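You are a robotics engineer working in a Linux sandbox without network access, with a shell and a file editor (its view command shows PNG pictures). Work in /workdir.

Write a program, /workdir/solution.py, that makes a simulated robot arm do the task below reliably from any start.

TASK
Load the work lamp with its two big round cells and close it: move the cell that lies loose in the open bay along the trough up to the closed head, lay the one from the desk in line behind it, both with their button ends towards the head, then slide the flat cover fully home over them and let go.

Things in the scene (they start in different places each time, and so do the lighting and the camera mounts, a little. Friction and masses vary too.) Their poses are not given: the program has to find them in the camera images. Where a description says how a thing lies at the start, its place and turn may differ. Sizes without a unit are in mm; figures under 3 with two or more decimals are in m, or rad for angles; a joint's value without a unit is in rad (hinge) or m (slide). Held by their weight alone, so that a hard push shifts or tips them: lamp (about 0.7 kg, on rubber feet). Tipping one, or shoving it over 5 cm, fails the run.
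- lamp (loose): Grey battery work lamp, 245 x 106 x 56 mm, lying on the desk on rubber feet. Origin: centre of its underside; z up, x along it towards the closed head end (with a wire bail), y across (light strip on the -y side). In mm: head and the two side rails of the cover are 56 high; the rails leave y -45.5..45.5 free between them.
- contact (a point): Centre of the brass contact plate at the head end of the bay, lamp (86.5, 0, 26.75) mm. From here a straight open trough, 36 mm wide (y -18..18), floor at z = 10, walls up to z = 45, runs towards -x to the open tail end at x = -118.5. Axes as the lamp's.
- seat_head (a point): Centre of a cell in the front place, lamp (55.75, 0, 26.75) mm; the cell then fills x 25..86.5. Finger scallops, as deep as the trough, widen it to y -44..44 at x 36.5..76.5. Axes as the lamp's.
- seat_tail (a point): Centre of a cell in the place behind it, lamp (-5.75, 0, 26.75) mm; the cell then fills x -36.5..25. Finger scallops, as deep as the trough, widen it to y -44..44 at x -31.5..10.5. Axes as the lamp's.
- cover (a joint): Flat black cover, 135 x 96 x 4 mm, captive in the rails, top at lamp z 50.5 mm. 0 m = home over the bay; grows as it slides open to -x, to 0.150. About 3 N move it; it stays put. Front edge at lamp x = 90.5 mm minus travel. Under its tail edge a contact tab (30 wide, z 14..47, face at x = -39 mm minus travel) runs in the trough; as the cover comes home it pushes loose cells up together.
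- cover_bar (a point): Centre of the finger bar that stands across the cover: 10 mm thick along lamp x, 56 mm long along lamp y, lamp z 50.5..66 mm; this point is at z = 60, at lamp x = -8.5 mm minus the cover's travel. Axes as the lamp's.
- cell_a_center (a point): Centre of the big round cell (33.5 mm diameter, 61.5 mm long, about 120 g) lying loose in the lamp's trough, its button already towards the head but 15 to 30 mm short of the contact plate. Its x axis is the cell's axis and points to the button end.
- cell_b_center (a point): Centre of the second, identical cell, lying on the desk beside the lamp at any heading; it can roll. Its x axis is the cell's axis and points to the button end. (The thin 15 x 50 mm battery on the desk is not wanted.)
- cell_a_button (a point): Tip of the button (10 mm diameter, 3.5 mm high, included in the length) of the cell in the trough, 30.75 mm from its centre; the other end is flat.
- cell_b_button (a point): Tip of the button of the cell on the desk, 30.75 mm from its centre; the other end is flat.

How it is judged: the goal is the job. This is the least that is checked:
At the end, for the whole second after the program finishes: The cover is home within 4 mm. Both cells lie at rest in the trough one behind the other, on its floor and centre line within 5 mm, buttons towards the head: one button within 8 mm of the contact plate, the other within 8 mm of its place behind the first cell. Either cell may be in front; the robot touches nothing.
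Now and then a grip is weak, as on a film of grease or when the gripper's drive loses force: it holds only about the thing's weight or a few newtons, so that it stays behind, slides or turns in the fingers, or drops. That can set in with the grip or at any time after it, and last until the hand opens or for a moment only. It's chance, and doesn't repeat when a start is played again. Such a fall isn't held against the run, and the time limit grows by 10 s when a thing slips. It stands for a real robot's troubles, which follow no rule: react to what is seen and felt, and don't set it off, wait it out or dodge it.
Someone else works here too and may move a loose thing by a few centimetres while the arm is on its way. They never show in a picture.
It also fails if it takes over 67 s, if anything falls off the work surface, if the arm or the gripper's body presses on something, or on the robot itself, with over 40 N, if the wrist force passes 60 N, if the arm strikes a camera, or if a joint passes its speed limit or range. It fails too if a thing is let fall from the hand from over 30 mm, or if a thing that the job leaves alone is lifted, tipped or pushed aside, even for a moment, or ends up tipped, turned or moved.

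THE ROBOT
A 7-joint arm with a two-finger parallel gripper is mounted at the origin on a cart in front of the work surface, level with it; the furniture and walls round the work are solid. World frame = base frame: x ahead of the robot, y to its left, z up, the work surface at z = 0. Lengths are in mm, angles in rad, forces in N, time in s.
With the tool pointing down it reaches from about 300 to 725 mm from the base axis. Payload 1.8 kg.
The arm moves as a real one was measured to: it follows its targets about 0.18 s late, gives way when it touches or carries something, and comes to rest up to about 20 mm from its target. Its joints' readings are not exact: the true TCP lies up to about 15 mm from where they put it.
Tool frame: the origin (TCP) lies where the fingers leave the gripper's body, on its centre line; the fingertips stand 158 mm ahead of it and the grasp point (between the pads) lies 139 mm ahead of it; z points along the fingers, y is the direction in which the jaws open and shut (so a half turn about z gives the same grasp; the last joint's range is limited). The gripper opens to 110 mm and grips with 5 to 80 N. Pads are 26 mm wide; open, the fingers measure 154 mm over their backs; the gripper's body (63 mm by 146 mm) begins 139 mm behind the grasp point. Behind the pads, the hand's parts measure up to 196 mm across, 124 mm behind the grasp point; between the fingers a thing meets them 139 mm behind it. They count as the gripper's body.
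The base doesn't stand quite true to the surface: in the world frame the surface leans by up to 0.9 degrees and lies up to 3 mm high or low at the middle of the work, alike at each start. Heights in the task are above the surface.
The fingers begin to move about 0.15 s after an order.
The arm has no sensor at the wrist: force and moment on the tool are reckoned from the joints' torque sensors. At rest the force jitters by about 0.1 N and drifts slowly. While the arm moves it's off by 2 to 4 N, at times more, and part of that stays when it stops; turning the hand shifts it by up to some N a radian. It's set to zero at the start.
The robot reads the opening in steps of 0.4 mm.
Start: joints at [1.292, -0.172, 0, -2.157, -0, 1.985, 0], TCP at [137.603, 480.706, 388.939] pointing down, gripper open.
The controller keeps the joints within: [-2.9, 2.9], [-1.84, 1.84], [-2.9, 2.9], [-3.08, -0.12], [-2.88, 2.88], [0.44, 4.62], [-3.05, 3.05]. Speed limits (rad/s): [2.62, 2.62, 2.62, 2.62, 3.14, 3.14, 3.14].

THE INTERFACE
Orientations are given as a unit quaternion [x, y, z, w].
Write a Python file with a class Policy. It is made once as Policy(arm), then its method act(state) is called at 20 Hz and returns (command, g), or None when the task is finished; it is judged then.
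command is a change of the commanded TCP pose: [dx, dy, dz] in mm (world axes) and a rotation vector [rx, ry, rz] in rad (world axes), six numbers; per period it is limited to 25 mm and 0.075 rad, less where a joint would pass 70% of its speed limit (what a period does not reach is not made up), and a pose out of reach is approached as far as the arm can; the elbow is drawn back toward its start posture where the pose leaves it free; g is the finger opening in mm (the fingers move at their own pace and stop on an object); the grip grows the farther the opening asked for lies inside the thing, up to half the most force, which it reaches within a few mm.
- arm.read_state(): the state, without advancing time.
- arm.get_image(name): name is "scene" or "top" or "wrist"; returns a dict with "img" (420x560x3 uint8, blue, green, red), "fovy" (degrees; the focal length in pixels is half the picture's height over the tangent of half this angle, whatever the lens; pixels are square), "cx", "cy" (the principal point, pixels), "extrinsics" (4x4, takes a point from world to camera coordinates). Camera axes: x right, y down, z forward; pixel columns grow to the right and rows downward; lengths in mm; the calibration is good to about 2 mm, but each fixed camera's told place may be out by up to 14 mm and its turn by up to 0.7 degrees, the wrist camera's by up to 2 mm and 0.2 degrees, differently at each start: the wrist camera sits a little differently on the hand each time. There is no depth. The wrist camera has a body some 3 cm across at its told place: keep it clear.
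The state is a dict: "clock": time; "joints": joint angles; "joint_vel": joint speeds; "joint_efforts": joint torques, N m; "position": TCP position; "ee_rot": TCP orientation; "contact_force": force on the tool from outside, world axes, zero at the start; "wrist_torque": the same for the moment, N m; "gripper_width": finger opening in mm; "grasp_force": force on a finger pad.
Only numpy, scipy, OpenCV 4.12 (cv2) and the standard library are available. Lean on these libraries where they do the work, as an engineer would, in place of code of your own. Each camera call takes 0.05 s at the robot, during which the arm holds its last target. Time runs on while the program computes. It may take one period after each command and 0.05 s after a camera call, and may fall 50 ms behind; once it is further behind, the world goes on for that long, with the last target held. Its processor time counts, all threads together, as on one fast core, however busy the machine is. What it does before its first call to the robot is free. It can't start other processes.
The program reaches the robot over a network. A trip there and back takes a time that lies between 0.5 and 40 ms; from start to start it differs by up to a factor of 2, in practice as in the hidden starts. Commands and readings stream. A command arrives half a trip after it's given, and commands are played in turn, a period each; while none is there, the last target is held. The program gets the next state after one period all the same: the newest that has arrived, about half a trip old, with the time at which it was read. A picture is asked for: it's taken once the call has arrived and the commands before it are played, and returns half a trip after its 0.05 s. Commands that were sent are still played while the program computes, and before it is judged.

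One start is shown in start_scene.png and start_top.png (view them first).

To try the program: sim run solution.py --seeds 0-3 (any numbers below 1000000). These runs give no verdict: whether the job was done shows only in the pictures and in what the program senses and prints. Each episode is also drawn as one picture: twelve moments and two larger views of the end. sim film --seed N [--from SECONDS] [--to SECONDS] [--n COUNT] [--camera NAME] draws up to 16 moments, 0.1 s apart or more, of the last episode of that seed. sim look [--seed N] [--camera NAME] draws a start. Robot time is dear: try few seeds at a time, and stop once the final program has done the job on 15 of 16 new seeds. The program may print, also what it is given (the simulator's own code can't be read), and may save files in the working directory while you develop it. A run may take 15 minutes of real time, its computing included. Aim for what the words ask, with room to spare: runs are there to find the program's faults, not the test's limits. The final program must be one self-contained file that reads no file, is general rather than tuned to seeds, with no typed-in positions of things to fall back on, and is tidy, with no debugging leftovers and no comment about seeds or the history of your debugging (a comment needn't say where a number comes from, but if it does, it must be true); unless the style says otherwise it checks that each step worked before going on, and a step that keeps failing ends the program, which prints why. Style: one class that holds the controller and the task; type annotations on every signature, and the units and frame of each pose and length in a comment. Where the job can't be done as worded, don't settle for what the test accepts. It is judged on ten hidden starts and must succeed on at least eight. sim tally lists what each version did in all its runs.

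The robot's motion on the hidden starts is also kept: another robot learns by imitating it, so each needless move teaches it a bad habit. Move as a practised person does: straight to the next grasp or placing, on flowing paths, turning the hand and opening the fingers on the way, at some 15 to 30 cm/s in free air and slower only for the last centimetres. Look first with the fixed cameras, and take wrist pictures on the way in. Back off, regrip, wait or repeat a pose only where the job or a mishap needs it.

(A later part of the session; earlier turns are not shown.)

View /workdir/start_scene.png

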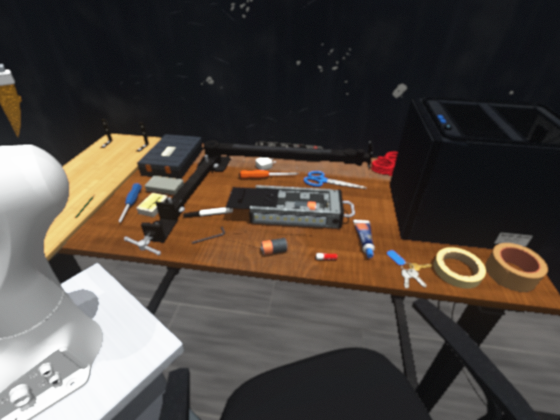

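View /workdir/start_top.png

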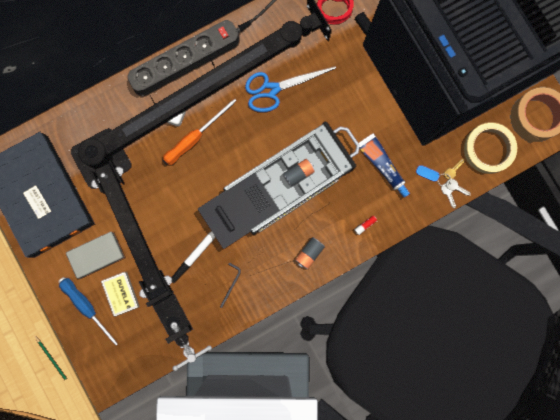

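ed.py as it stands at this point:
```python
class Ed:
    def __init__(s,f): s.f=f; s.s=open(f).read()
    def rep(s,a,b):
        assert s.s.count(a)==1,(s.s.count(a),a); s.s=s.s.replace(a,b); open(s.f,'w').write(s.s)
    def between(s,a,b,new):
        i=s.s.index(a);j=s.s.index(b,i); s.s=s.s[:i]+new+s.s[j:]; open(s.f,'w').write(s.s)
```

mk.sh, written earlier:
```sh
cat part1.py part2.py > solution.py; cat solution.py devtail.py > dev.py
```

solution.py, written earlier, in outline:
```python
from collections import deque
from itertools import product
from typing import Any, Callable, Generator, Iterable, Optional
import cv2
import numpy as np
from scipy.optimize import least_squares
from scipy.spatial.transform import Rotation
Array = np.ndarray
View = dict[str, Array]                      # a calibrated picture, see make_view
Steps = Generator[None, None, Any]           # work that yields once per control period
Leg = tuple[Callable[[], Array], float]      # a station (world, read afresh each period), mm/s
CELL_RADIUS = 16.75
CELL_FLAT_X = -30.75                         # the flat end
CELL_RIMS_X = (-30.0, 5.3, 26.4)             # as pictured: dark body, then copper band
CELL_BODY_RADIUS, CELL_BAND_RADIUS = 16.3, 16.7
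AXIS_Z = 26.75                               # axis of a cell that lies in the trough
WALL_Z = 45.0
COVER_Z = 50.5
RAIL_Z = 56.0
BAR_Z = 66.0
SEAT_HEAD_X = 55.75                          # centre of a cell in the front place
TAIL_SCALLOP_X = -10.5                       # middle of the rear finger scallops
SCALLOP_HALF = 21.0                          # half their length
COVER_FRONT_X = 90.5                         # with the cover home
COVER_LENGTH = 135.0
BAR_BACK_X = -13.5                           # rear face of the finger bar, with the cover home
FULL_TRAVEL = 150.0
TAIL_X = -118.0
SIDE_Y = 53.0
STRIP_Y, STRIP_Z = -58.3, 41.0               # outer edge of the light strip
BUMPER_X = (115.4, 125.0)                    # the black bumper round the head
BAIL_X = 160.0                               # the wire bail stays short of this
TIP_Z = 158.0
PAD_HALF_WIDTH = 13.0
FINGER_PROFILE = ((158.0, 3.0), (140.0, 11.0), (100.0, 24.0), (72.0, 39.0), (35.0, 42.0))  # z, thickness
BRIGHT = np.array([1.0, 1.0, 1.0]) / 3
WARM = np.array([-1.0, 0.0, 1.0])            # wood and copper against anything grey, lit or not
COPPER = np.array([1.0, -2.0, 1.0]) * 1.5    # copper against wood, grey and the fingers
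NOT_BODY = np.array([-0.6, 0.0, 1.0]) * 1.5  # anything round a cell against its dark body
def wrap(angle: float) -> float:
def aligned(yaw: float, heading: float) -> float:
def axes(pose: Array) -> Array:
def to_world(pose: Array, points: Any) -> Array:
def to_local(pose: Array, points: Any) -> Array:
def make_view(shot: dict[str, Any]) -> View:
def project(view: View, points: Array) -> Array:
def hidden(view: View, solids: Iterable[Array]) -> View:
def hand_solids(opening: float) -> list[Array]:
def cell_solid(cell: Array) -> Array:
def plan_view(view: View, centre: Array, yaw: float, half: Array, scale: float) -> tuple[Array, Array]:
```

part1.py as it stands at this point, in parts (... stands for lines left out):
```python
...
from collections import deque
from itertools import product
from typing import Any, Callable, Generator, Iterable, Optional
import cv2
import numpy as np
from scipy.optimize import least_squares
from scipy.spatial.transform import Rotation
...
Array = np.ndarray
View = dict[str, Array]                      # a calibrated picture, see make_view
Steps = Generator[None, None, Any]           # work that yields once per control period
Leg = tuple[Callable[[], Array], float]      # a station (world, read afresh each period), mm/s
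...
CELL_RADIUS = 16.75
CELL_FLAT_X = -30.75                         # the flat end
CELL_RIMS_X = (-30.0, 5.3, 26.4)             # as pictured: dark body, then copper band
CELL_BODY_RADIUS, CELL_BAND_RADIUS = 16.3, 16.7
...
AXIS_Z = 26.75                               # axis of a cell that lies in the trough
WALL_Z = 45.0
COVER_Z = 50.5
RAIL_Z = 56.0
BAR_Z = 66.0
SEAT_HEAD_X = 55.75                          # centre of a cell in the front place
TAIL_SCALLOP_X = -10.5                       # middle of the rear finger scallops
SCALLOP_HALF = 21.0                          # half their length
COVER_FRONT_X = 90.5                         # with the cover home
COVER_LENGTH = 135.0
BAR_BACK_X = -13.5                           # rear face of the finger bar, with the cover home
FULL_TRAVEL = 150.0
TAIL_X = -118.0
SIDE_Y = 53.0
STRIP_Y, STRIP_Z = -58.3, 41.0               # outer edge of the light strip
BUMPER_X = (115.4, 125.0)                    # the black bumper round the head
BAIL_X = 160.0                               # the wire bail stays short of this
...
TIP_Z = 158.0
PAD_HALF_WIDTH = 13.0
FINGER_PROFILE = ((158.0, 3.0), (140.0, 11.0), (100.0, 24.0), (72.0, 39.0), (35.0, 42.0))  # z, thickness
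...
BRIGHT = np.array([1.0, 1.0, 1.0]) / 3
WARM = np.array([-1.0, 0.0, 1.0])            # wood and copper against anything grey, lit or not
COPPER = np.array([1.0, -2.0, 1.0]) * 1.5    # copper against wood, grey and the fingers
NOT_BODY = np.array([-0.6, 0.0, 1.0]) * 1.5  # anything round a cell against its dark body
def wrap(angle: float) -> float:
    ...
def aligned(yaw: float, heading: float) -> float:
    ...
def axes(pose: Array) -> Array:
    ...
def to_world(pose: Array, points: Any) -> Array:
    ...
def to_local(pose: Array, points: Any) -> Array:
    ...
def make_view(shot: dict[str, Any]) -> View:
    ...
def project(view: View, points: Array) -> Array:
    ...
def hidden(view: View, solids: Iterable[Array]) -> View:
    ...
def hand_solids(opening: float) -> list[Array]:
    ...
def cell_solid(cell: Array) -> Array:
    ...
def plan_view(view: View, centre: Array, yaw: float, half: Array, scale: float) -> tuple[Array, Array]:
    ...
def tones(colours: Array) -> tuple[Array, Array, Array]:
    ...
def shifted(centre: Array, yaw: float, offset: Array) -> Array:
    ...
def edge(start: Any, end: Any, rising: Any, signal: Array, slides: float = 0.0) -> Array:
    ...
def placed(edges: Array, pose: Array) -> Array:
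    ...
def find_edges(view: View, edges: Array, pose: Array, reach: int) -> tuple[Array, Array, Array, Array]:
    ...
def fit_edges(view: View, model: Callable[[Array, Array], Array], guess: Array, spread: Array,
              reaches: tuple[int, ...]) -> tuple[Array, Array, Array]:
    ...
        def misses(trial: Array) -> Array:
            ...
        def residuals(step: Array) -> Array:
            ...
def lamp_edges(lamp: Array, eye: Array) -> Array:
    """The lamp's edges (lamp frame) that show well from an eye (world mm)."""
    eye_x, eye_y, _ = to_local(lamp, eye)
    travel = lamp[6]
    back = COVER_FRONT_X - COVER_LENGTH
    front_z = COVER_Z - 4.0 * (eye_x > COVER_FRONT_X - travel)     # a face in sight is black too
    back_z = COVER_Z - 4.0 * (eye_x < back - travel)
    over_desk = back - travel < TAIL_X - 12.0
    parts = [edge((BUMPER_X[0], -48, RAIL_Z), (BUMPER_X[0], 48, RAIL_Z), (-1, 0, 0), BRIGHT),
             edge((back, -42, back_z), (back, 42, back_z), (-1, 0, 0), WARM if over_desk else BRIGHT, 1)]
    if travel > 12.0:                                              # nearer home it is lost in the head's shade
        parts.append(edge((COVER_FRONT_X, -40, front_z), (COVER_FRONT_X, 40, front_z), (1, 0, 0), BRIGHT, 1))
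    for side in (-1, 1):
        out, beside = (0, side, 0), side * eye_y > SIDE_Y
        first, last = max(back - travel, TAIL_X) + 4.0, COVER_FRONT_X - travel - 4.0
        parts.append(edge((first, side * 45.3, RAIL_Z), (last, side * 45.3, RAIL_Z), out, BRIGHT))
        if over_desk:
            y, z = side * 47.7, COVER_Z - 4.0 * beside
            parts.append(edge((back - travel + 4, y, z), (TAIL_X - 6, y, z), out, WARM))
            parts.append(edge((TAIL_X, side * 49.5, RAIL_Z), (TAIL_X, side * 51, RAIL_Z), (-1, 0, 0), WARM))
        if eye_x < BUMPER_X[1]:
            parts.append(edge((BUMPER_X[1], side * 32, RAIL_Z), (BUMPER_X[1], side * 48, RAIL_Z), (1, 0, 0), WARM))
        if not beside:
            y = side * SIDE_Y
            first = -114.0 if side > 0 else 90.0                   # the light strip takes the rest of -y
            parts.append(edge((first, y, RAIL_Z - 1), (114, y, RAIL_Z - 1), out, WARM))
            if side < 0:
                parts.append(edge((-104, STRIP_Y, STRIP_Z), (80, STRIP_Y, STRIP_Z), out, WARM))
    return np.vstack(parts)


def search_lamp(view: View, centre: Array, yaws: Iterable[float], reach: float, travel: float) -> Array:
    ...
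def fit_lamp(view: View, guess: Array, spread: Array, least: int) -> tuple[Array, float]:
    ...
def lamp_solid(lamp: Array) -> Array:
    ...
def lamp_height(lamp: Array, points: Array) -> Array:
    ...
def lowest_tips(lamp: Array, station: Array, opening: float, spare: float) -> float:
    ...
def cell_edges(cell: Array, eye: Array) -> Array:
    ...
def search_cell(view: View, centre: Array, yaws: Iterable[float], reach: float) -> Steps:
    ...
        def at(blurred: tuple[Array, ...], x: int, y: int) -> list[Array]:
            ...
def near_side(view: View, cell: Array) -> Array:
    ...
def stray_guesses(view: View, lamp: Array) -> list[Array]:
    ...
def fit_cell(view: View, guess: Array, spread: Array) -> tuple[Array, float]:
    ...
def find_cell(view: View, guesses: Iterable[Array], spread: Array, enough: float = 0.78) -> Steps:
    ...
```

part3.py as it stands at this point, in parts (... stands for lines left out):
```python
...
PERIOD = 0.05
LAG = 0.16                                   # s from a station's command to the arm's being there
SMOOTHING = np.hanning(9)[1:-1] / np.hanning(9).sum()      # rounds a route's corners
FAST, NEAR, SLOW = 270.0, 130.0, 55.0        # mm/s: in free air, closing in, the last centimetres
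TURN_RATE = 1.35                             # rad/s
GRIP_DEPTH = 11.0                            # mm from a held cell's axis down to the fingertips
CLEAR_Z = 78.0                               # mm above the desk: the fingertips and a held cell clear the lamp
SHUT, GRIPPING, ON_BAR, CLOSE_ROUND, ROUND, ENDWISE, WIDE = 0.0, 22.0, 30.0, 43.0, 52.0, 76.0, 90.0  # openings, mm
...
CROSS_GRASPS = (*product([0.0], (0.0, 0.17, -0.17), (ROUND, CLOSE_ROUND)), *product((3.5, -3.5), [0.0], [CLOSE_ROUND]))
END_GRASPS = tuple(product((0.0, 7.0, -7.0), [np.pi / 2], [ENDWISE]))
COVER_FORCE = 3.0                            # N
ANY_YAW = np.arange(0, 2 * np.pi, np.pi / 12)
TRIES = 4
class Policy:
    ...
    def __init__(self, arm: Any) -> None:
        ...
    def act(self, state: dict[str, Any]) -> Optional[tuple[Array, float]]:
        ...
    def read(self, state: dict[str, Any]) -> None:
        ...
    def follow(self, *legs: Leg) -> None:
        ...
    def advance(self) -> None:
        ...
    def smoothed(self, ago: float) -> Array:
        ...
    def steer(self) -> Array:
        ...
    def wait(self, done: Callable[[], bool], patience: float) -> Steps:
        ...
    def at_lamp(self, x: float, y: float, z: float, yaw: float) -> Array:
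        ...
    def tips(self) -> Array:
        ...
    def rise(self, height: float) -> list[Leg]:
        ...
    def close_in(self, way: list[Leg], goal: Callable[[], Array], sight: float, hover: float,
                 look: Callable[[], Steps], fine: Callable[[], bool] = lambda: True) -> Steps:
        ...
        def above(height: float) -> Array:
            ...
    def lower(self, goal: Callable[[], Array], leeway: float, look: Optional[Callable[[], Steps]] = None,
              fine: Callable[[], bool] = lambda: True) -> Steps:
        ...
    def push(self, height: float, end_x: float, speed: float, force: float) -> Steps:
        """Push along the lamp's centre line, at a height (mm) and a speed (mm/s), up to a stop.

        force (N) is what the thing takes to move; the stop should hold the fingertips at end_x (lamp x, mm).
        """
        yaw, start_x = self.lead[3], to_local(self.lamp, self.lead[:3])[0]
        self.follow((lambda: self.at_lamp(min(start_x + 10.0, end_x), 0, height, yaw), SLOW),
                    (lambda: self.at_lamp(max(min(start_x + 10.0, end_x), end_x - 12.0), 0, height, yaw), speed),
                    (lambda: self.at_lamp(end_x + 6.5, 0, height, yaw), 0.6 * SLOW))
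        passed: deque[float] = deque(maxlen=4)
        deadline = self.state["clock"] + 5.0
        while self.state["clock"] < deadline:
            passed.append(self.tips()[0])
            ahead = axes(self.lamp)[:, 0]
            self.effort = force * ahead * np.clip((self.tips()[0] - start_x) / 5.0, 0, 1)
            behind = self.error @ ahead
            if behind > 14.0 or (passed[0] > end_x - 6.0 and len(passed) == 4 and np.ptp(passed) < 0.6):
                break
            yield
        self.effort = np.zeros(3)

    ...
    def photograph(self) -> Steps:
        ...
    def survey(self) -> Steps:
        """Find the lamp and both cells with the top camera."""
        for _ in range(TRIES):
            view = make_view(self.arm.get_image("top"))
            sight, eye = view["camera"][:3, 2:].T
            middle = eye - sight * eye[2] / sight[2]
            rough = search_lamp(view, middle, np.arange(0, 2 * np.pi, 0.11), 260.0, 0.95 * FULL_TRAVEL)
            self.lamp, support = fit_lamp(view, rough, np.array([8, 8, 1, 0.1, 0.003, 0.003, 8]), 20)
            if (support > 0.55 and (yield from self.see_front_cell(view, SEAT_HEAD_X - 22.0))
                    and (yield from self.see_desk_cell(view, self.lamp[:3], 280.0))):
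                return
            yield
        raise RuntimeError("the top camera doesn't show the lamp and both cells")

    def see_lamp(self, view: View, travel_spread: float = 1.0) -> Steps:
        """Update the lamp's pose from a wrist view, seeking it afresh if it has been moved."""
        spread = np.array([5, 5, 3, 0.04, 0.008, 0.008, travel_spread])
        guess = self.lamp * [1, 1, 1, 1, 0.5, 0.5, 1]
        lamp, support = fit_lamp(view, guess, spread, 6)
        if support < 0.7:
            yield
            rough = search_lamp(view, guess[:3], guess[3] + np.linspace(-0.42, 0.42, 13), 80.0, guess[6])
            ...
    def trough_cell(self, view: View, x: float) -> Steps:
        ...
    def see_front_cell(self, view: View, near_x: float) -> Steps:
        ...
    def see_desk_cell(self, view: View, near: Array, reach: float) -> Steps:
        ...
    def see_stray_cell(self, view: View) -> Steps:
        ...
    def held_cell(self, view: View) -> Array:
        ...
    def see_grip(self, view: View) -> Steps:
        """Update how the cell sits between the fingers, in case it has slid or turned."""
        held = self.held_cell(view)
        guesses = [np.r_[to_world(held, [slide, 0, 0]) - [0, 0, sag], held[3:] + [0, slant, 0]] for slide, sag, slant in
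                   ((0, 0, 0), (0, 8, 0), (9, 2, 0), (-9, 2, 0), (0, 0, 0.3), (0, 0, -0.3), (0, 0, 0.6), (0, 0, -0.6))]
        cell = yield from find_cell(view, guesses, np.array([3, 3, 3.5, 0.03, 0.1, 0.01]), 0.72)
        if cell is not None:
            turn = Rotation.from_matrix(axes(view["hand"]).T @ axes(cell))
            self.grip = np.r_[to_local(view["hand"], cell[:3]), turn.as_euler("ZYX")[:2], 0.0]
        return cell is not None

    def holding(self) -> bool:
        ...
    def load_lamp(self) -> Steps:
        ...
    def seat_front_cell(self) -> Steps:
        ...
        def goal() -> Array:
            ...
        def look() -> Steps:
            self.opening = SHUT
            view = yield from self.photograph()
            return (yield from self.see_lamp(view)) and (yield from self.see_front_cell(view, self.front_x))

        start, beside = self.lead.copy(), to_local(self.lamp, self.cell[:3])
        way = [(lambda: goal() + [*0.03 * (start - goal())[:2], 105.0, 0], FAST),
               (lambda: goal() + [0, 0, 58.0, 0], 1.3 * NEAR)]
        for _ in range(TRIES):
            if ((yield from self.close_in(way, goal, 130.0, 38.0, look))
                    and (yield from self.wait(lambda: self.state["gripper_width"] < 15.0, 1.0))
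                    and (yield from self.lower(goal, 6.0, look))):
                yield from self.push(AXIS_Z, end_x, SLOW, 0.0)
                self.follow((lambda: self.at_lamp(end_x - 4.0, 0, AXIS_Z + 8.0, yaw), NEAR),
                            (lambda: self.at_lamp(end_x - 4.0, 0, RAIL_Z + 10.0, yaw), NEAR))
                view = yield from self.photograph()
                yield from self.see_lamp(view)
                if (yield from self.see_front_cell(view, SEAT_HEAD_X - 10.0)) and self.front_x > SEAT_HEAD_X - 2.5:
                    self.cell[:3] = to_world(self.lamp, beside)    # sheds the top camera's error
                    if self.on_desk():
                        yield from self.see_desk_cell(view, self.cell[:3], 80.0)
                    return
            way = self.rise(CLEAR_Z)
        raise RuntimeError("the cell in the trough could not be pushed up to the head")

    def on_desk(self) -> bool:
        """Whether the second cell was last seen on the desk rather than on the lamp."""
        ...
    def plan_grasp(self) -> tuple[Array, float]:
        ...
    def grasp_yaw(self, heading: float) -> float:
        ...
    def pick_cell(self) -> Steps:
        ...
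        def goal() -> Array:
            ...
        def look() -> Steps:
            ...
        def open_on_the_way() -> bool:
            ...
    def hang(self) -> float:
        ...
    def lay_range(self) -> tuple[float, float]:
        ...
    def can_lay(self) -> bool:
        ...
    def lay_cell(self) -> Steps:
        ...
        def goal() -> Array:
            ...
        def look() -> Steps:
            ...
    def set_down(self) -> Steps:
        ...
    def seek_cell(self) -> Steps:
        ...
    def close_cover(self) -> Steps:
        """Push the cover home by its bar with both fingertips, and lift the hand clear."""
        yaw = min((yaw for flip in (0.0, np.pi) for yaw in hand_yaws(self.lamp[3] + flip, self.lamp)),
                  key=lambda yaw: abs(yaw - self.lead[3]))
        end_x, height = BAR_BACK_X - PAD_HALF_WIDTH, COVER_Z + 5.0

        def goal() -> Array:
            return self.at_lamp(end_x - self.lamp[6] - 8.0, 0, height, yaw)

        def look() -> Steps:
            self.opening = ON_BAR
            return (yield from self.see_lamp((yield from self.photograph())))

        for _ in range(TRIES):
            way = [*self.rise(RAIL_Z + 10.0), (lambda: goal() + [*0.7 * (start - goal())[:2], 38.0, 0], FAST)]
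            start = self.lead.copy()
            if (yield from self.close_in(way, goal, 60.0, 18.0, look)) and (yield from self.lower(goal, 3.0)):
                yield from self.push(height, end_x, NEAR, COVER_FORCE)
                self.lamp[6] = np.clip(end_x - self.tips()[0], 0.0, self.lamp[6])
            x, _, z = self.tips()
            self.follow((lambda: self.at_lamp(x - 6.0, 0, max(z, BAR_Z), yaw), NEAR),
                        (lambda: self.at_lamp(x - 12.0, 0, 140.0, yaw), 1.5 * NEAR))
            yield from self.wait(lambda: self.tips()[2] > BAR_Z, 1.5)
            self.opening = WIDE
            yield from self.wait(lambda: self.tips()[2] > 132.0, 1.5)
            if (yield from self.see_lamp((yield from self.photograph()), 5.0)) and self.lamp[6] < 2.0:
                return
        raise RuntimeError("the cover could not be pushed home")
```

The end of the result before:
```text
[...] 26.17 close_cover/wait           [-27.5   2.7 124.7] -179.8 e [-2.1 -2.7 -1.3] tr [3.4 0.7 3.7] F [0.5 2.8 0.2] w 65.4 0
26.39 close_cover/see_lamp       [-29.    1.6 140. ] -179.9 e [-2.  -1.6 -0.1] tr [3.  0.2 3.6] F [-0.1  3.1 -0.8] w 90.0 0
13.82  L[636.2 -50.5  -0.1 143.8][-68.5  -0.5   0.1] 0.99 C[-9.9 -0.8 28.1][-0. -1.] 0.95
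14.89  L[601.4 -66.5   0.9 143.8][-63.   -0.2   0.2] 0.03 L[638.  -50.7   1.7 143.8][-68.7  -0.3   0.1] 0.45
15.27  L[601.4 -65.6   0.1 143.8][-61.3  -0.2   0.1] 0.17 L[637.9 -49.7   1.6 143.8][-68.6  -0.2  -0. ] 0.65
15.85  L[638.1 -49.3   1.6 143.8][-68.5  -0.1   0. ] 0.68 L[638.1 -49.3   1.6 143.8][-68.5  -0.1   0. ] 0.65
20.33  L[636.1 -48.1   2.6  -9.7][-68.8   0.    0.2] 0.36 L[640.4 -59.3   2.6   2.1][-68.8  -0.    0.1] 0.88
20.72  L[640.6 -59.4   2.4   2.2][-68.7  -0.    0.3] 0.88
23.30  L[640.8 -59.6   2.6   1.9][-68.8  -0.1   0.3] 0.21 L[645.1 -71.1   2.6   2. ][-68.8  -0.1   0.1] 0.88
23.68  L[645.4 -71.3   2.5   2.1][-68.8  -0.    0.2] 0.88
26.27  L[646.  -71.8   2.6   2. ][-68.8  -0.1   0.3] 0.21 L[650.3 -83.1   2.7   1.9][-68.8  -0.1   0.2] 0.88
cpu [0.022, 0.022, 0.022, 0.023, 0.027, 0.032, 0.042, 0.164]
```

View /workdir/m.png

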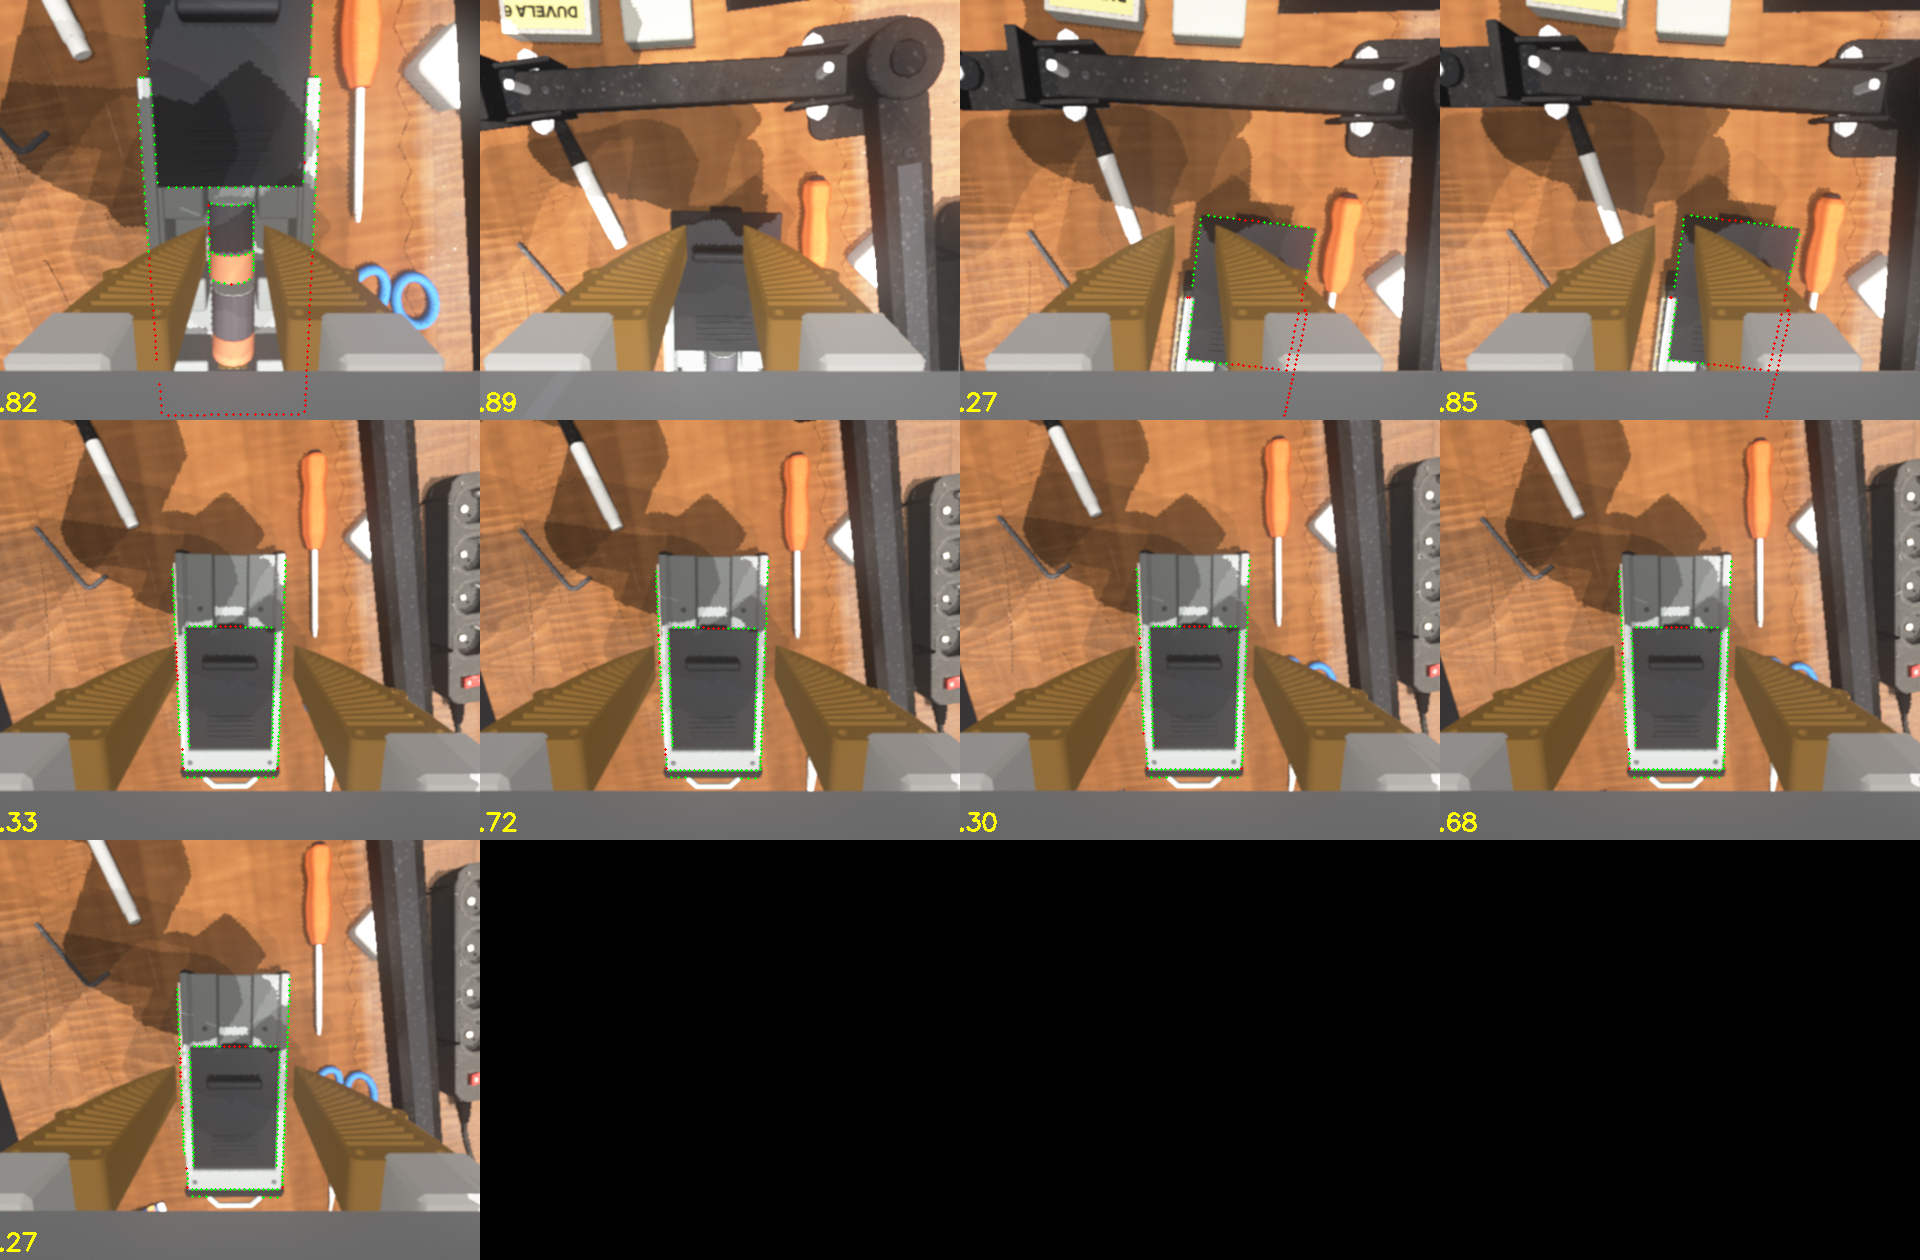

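```bash
cd /workdir && cat > t8.py <<'EOF'
import pickle,sys,glob,os
from solution import *
np.set_printoptions(suppress=True,linewidth=250)
for f in (sorted(glob.glob('runs/*.pkl'),key=os.path.getmtime) if len(sys.argv)<2 else ['runs/%s.pkl'%k for k in sys.argv[1:]]):
    d=pickle.load(open(f,'rb')); L=d['log']
    I=[i for i,l in enumerate(L) if l['ph']==['close_cover','push']]
    if not I: continue
    I=I[:1+next((k for k in range(len(I)-1) if I[k+1]!=I[k]+1),len(I))]
    lamp=L[I[0]]['lamp']; A=axes(lamp)[:,0]
    p=[p for p in d['pics'] if p['clock']>L[I[-1]]['s']['clock'] and p['fits']]
    if not p: continue
    after=max(p[0]['fits'],key=lambda f:f[4])[3]
    x=np.array([to_local(lamp,L[i]['st'][:3])[0] for i in I]); F=-np.array([L[i]['s']['contact_force']@A for i in I]); gf=np.array([L[i]['s']['grasp_force'] for i in I]); e=np.array([L[i]['err']@A for i in I])
    c=np.argmax(gf>0.4)
    print(f[5:11],'flip %4.0f'%np.degrees(wrap(L[I[0]]['st'][3]-lamp[3])),'slid %.1f travel %.1f'%((after[:3]-lamp[:3])@A,after[6]),'touch %.1f'%(x[c]+26.5+lamp[6]),'end %.1f'%(x[-1]+26.5))
    k=x>-42
    print('    x',(x[k]+26.5).round(1)); print('    F',F[k].round(1)); 
    if len(sys.argv)>1: print('    e',e[k].round(1)); print('    g',gf[k].round(1))
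EOF
python3 t8.py
```

```text
975002 flip    0 slid 3.0 travel -1.8 touch 1.1 end 2.8
    x [-12.3  -8.5  -5.6  -3.4  -1.8  -0.4   0.8   1.7   2.6   2.7   2.8]
    F [ 1.  -0.2 -0.9  0.4  0.4  0.7  0.4  0.2  0.2  1.1  1. ]
980777 flip   -0 slid 4.1 travel 0.9 touch 3.4 end 4.7
    x [-12.4  -9.   -6.4  -4.4  -2.7  -1.3   0.    1.2   2.4   3.5   4.3   4.8   4.7]
    F [4.  3.7 4.3 3.1 4.6 4.4 4.1 4.3 5.2 5.1 5.1 5.8 5. ]
985232 flip   -0 slid 2.5 travel -2.2 touch 1.2 end 2.7
    x [-14.7 -10.5  -7.3  -4.9  -3.   -1.5  -0.1   1.1   2.    2.5   2.7   2.7]
    F [ 9.9  9.8  9.1 10.7 11.  10.7 11.  11.5 11.6 12.1 11.8 11.7]
230860 flip    0 slid 4.9 travel -0.4 touch 3.1 end 3.9
    x [-12.7  -9.4  -7.   -5.   -3.4  -2.   -0.7   0.6   1.9   3.1   4.    3.9   3.9]
    F [7.2 8.1 8.1 7.3 8.  8.  7.8 6.9 7.6 8.  8.7 7.3 7.3]
233106 flip    0 slid 3.7 travel -0.1 touch 1.1 end 1.2
    x [-13.5  -9.7  -6.7  -4.5  -2.7  -1.3   0.    1.    1.2   1.2]
    F [-5.1 -3.4 -3.2 -3.6 -3.7 -3.7 -3.2 -2.8 -1.8 -1.6]
234753 flip    0 slid 5.9 travel -0.4 touch 0.9 end 5.8
    x [-12.9  -9.3  -6.5  -4.3  -2.5  -1.1   0.2   1.4   2.5   3.4   4.1   4.7   5.2   5.5   5.7   5.8]
    F [-0.7  0.4  0.4 -0.2 -0.2 -0.6 -1.3 -1.4 -1.3 -0.1 -0.  -0.6 -0.3 -0.5 -0.2 -0.5]
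235747 flip -180 slid 3.7 travel 0.8 touch -0.7 end -0.1
    x [-12.1  -8.8  -6.3  -4.3  -2.7  -1.4  -0.4  -0.1  -0.1]
    F [4.5 4.6 5.4 6.4 6.3 5.4 5.3 6.2 5.9]
265448 flip -180 slid 8.8 travel 0.8 touch -8.7 end 5.0
    x [-15.  -11.   -8.   -5.8  -4.1  -2.6  -1.4  -0.6  -0.2   0.1   0.7   1.4   2.1   2.7   3.2   3.7   4.2   4.6   4.8   5. ]
    F [1.5 0.2 1.1 0.7 0.5 1.3 0.  1.  2.2 1.6 1.7 1.  1.4 0.9 1.2 1.5 1.6 1.7 1.8 1.4]
268461 flip  180 slid 3.6 travel 0.4 touch -0.8 end 1.0
    x [-13.9 -10.2  -7.4  -5.3  -3.6  -2.1  -0.8   0.2   1.    1.    1. ]
    F [4.7 4.8 5.  6.1 4.4 4.  4.3 4.4 5.5 5.9 6.4]
453424 flip    0 slid 5.0 travel -0.3 touch 2.1 end 4.3
    x [-14.7 -11.   -8.2  -6.2  -4.6  -3.1  -1.7  -0.4   1.    2.2   2.9   3.5   4.    4.2   4.3]
    F [3.8 3.1 3.9 4.4 4.3 5.1 4.7 4.6 6.1 5.7 5.2 4.9 4.9 5.  5.4]
841229 flip   -0 slid 3.4 travel -0.4 touch 0.3 end 2.4
    x [-13.8 -10.5  -8.   -6.   -4.3  -2.8  -1.4  -0.1   1.2   2.    2.2   2.4]
    F [1.8 1.5 2.  1.9 2.5 2.5 1.9 2.8 2.9 4.1 4.1 3.8]
913810 flip   -0 slid 3.4 travel -0.4 touch -7.3 end 3.8
    x [-12.8  -9.3  -6.7  -4.6  -2.8  -1.4  -0.3   0.8   1.8   2.9   3.5   3.8   3.8]
    F [1.9 1.9 2.  2.3 2.3 2.  2.2 2.2 3.  2.7 3.2 3.  3. ]
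947510 flip   -0 slid 2.0 travel -0.3 touch 1.9 end 2.2
    x [-13.6  -9.8  -6.9  -4.7  -3.   -1.5  -0.3   0.8   1.8   2.2   2.2]
    F [5.  4.9 5.9 4.7 4.8 4.7 4.7 4.  3.4 5.2 5.1]
011669 flip    0 slid 4.4 travel -0.6 touch 1.7 end 4.6
    x [-13.9 -10.2  -7.4  -5.4  -3.8  -2.4  -1.2   0.1   1.1   1.4   1.7   2.1   2.6   3.    3.2   3.4   3.6   3.9   4.1   4.4   4.6]
    F [-1.7 -2.1 -1.6 -0.3 -0.7 -1.  -1.3 -1.   0.3  0.3  0.3 -0.2 -0.   0.1  0.2  0.5  0.8  0.8  1.   0.9  1.1]
090300 flip  180 slid 7.3 travel 0.9 touch 1.0 end 4.7
    x [-15.2 -11.2  -8.1  -5.7  -3.7  -2.   -0.6   0.5   1.2   1.6   2.    2.5   2.9   3.3   3.5   3.7   3.9   4.1   4.3   4.5   4.7]
    F [2.2 1.6 4.2 3.4 3.9 3.9 3.5 4.6 5.1 4.6 4.6 4.8 4.1 4.5 4.1 4.2 4.3 4.9 5.  5.2 5. ]
100888 flip -180 slid 10.1 travel 2.1 touch -1.0 end 4.8
    x [-13.3  -9.8  -7.2  -5.2  -3.5  -2.2  -1.1  -0.1   0.1   0.2   0.5   0.9   1.4   1.9   2.3   2.8   3.4   3.9   4.4   4.7   4.8]
    F [3.2 2.2 1.5 2.2 2.7 2.5 2.6 4.5 4.  5.  5.3 4.9 5.  4.7 5.3 4.9 5.1 5.3 5.1 5.2 5.1]
```

```bash
cd /workdir && cat > t9.py <<'EOF'
import pickle,sys
from solution import *
o=[]
for k in ('100888','090300','235747','011669'):
    d=pickle.load(open('runs/%s.pkl'%k,'rb')); p=d['pics'][-1]; v=make_view(p['shot']); L=max(p['fits'],key=lambda f:f[4])[3]
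    c,_=plan_view(v,to_world(L,[30,0,COVER_Z]),L[3],np.array([400,120]),0.25)
    c=np.clip(c*1.5,0,255).astype(np.uint8)
    for x in (90.5,-44.5,-13.5,-3.5): cv2.line(c,(int(400+(x-30)*4),0),(int(400+(x-30)*4),30),(0,255,0),1)
    cv2.putText(c,'%s %.1f eye %.0f'%(k,L[6],to_local(L,v['camera'][:3,3])[0]),(200,230),0,.7,(0,255,255),2); o.append(c)
cv2.imwrite('m.png',np.vstack(o))
EOF
python3 t9.py
```

View /workdir/m.png

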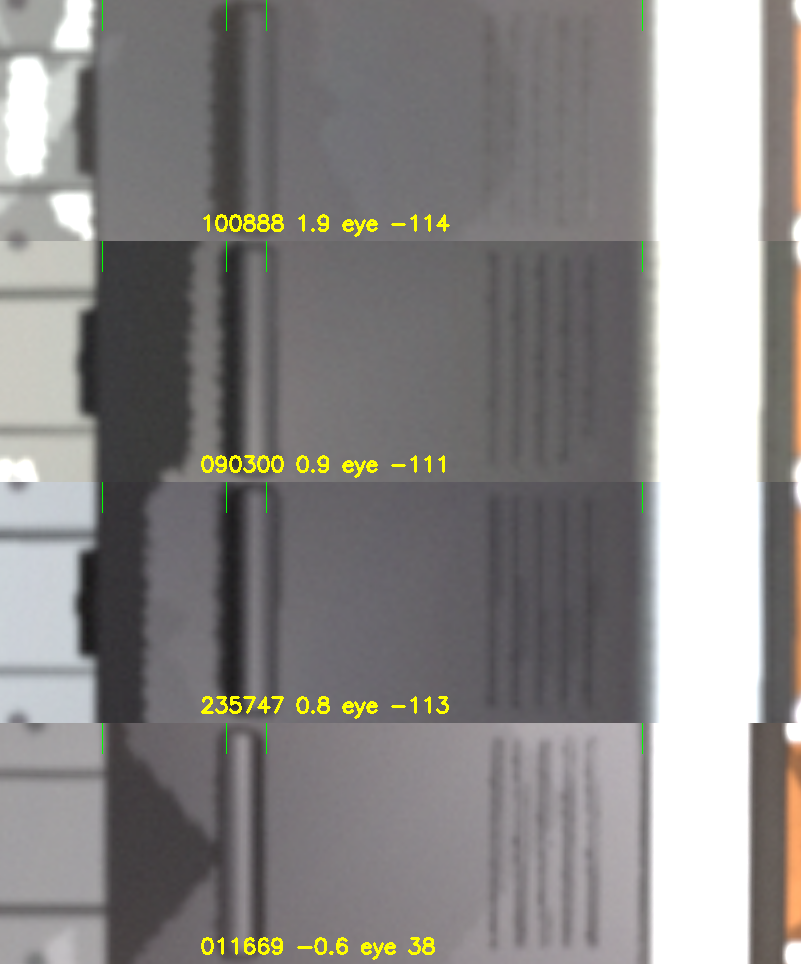

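```bash
cd /workdir && python3 - <<'EOF'
from ed import Ed
e=Ed('part1.py')
e.rep('''    parts = [edge((BUMPER_X[0], -48, RAIL_Z), (BUMPER_X[0], 48, RAIL_Z), (-1, 0, 0), BRIGHT),
             edge((back, -42, back_z), (back, 42, back_z), (-1, 0, 0), WARM if over_desk else BRIGHT, 1)]
''','''    inner = 19.0 if back_z < COVER_Z else 2.0                      # from behind, the tab spoils the middle
    parts = [edge((BUMPER_X[0], -48, RAIL_Z), (BUMPER_X[0], 48, RAIL_Z), (-1, 0, 0), BRIGHT)]
''')
e.rep('''        first, last = max(''','''        parts.append(edge((back, side * inner, back_z), (back, side * 42, back_z), (-1, 0, 0),
                          WARM if over_desk else BRIGHT, 1))
        first, last = max(''')
e=Ed('part3.py')
e.rep('''            if behind > 14.0 or (passed[0] > end_x - 6.0 and len(passed) == 4 and np.ptp(passed) < 0.6):
''','''            stalled = len(passed) == 4 and np.ptp(passed) < (1.6 if behind > 2.0 else 0.6)
            if behind > 14.0 or (stalled and passed[0] > end_x - 6.0):
''')
e.rep("end_x + 6.5","end_x + 6.0")
e.rep('''            self.grip = np.r_[to_local(view["hand"], cell[:3]), turn.as_euler("ZYX")[:2], 0.0]
''','''            x, y, z = to_local(view["hand"], cell[:3])
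            self.grip = np.r_[x, y, min(z, GRIP_DEPTH + 2.0), turn.as_euler("ZYX")[:2], 0.0]
''')
e.rep("np.array([3, 3, 3.5, 0.03, 0.1, 0.01])","np.array([3, 3, 3, 0.03, 0.1, 0.01])")
e.between('''        for _ in range(TRIES):
            way = [*self.rise(RAIL_Z + 10.0), (lambda: goal() + [*0.7''','''        raise RuntimeError("the cover could not''','''        for _ in range(TRIES):
            start, travel = self.lead.copy(), self.lamp[6]
            way = [*self.rise(RAIL_Z + 10.0), (lambda: goal() + [*0.7 * (start - goal())[:2], 38.0, 0], FAST)]
            if not ((yield from self.close_in(way, goal, 60.0, 18.0, look)) and (yield from self.lower(goal, 3.0))):
                pushed = False
            else:
                pushed = True
                yield from self.push(height, end_x, NEAR, COVER_FORCE)
                self.lamp[6] = np.clip(end_x - self.tips()[0], 0.0, travel)
            x, _, z = self.tips()
            self.follow((lambda: self.at_lamp(x - 6.0, 0, max(z, BAR_Z), yaw), NEAR),
                        (lambda: self.at_lamp(x - 12.0, 0, 140.0, yaw), 1.5 * NEAR))
            yield from self.wait(lambda: self.tips()[2] > BAR_Z, 1.5)
            self.opening = WIDE
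            yield from self.wait(lambda: self.tips()[2] > 132.0, 1.5)
            if (yield from self.see_lamp((yield from self.photograph()), 5.0)) and self.lamp[6] < 3.0:
                return
            if pushed and self.lamp[6] > travel - 1.0:                 # more pushing would only shove the lamp
                break
''')
e.rep('''            if not ((yield from self.close_in(way, goal, 60.0, 18.0, look)) and (yield from self.lower(goal, 3.0))):
                pushed = False
            else:
                pushed = True
''','''            pushed = (yield from self.close_in(way, goal, 60.0, 18.0, look)) and (yield from self.lower(goal, 3.0))
            if pushed:
''')
EOF
sh mk.sh; cat > t10.py <<'EOF'
import pickle,sys,glob,os
from solution import *
for f in sorted(glob.glob('runs/*.pkl'),key=os.path.getmtime):
    d=pickle.load(open(f,'rb')); L=d['log']; I=[l['s']['clock'] for l in L if l['ph'][:1]==['close_cover']]
    if not I: continue
    s=f[5:11]
    for p in d['pics']:
        if p['clock']<I[0] or not p['fits']: continue
        n,g,sp,r,q,fr=max(p['fits'],key=lambda f:f[4]); v=make_view(p['shot']); v['free']=np.unpackbits(fr).reshape(420,560)
        r2,q2=fit_lamp(v,g,sp,6); s+=' | %.1f %.2f > %.1f %.2f dx %.1f'%(r[6],q,r2[6],q2,(r2-r)[:3]@axes(r)[:,0])
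    print(s)
EOF
python3 t10.py
```

```text
901409 | 147.2 0.90 > 147.2 0.90 dx -0.0 | 146.0 0.96 > 146.0 0.96 dx -0.0
975002 | 137.3 0.76 > 137.3 0.75 dx 0.0 | -1.8 0.98 > -0.4 0.98 dx 0.5
980777 | 143.4 0.86 > 143.5 0.68 dx -0.0 | 0.9 0.95 > -0.3 0.98 dx -0.2
985232 | 141.0 0.72 > 141.1 0.71 dx 0.0 | -2.2 0.71 > -0.3 1.00 dx 0.2
230860 | 143.4 0.68 > 143.4 0.68 dx -0.0 | 142.7 0.96 > 142.7 0.96 dx -0.0 | -0.4 0.98 > -0.4 1.00 dx -0.0
233106 | 137.0 0.97 > 137.0 0.96 dx -0.0 | -0.1 1.00 > -0.1 1.00 dx 0.0
234753 | 136.3 0.71 > 136.3 0.72 dx 0.0 | -0.4 1.00 > -0.4 1.00 dx -0.0
235747 | 148.4 0.84 > 148.4 0.88 dx 0.0 | 0.8 0.88 > 0.8 0.88 dx 0.0
265448 | 147.1 0.84 > 147.1 1.00 dx 0.0 | 0.8 0.88 > 0.8 0.98 dx -0.0
268461 | 145.2 0.84 > 145.2 1.00 dx 0.0 | 0.4 0.86 > 0.3 0.97 dx 0.0
453424 | 145.8 0.92 > 145.8 0.94 dx 0.0 | -0.3 0.96 > -0.3 0.96 dx -0.0
841229 | 137.9 1.00 > 137.9 1.00 dx -0.0 | -0.4 0.99 > -0.4 0.99 dx -0.0
913810 | 142.6 1.00 > 142.7 1.00 dx -0.0 | -0.4 1.00 > -0.4 1.00 dx 0.0
947510 | 144.8 0.83 > 144.8 0.87 dx -0.1 | -0.3 0.94 > -0.4 0.93 dx -0.0
011669 | 140.3 0.55 > 140.3 0.53 dx -0.0 | 139.8 0.65 > 139.8 0.64 dx -0.0 | -0.6 0.80 > -0.6 0.80 dx 0.0
090300 | 139.1 0.88 > 139.1 0.84 dx 0.1 | 139.1 0.78 > 139.1 0.95 dx -0.0 | 0.9 0.83 > 0.8 0.94 dx 0.0
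100888 | 143.8 0.45 > 143.8 1.00 dx 0.0 | 143.8 0.65 > 143.8 0.83 dx -0.0 | 143.8 0.68 > 143.8 0.83 dx 0.0 | 2.1 0.88 > 2.1 0.98 dx -0.0 | 2.2 0.88 > 2.2 0.96 dx 0.0 | 2.0 0.88 > 1.9 0.97 dx -0.0 | 2.1 0.88 > 2.1 0.97 dx 0.0 | 1.9 0.88 > 1.8 0.95 dx 0.0
```

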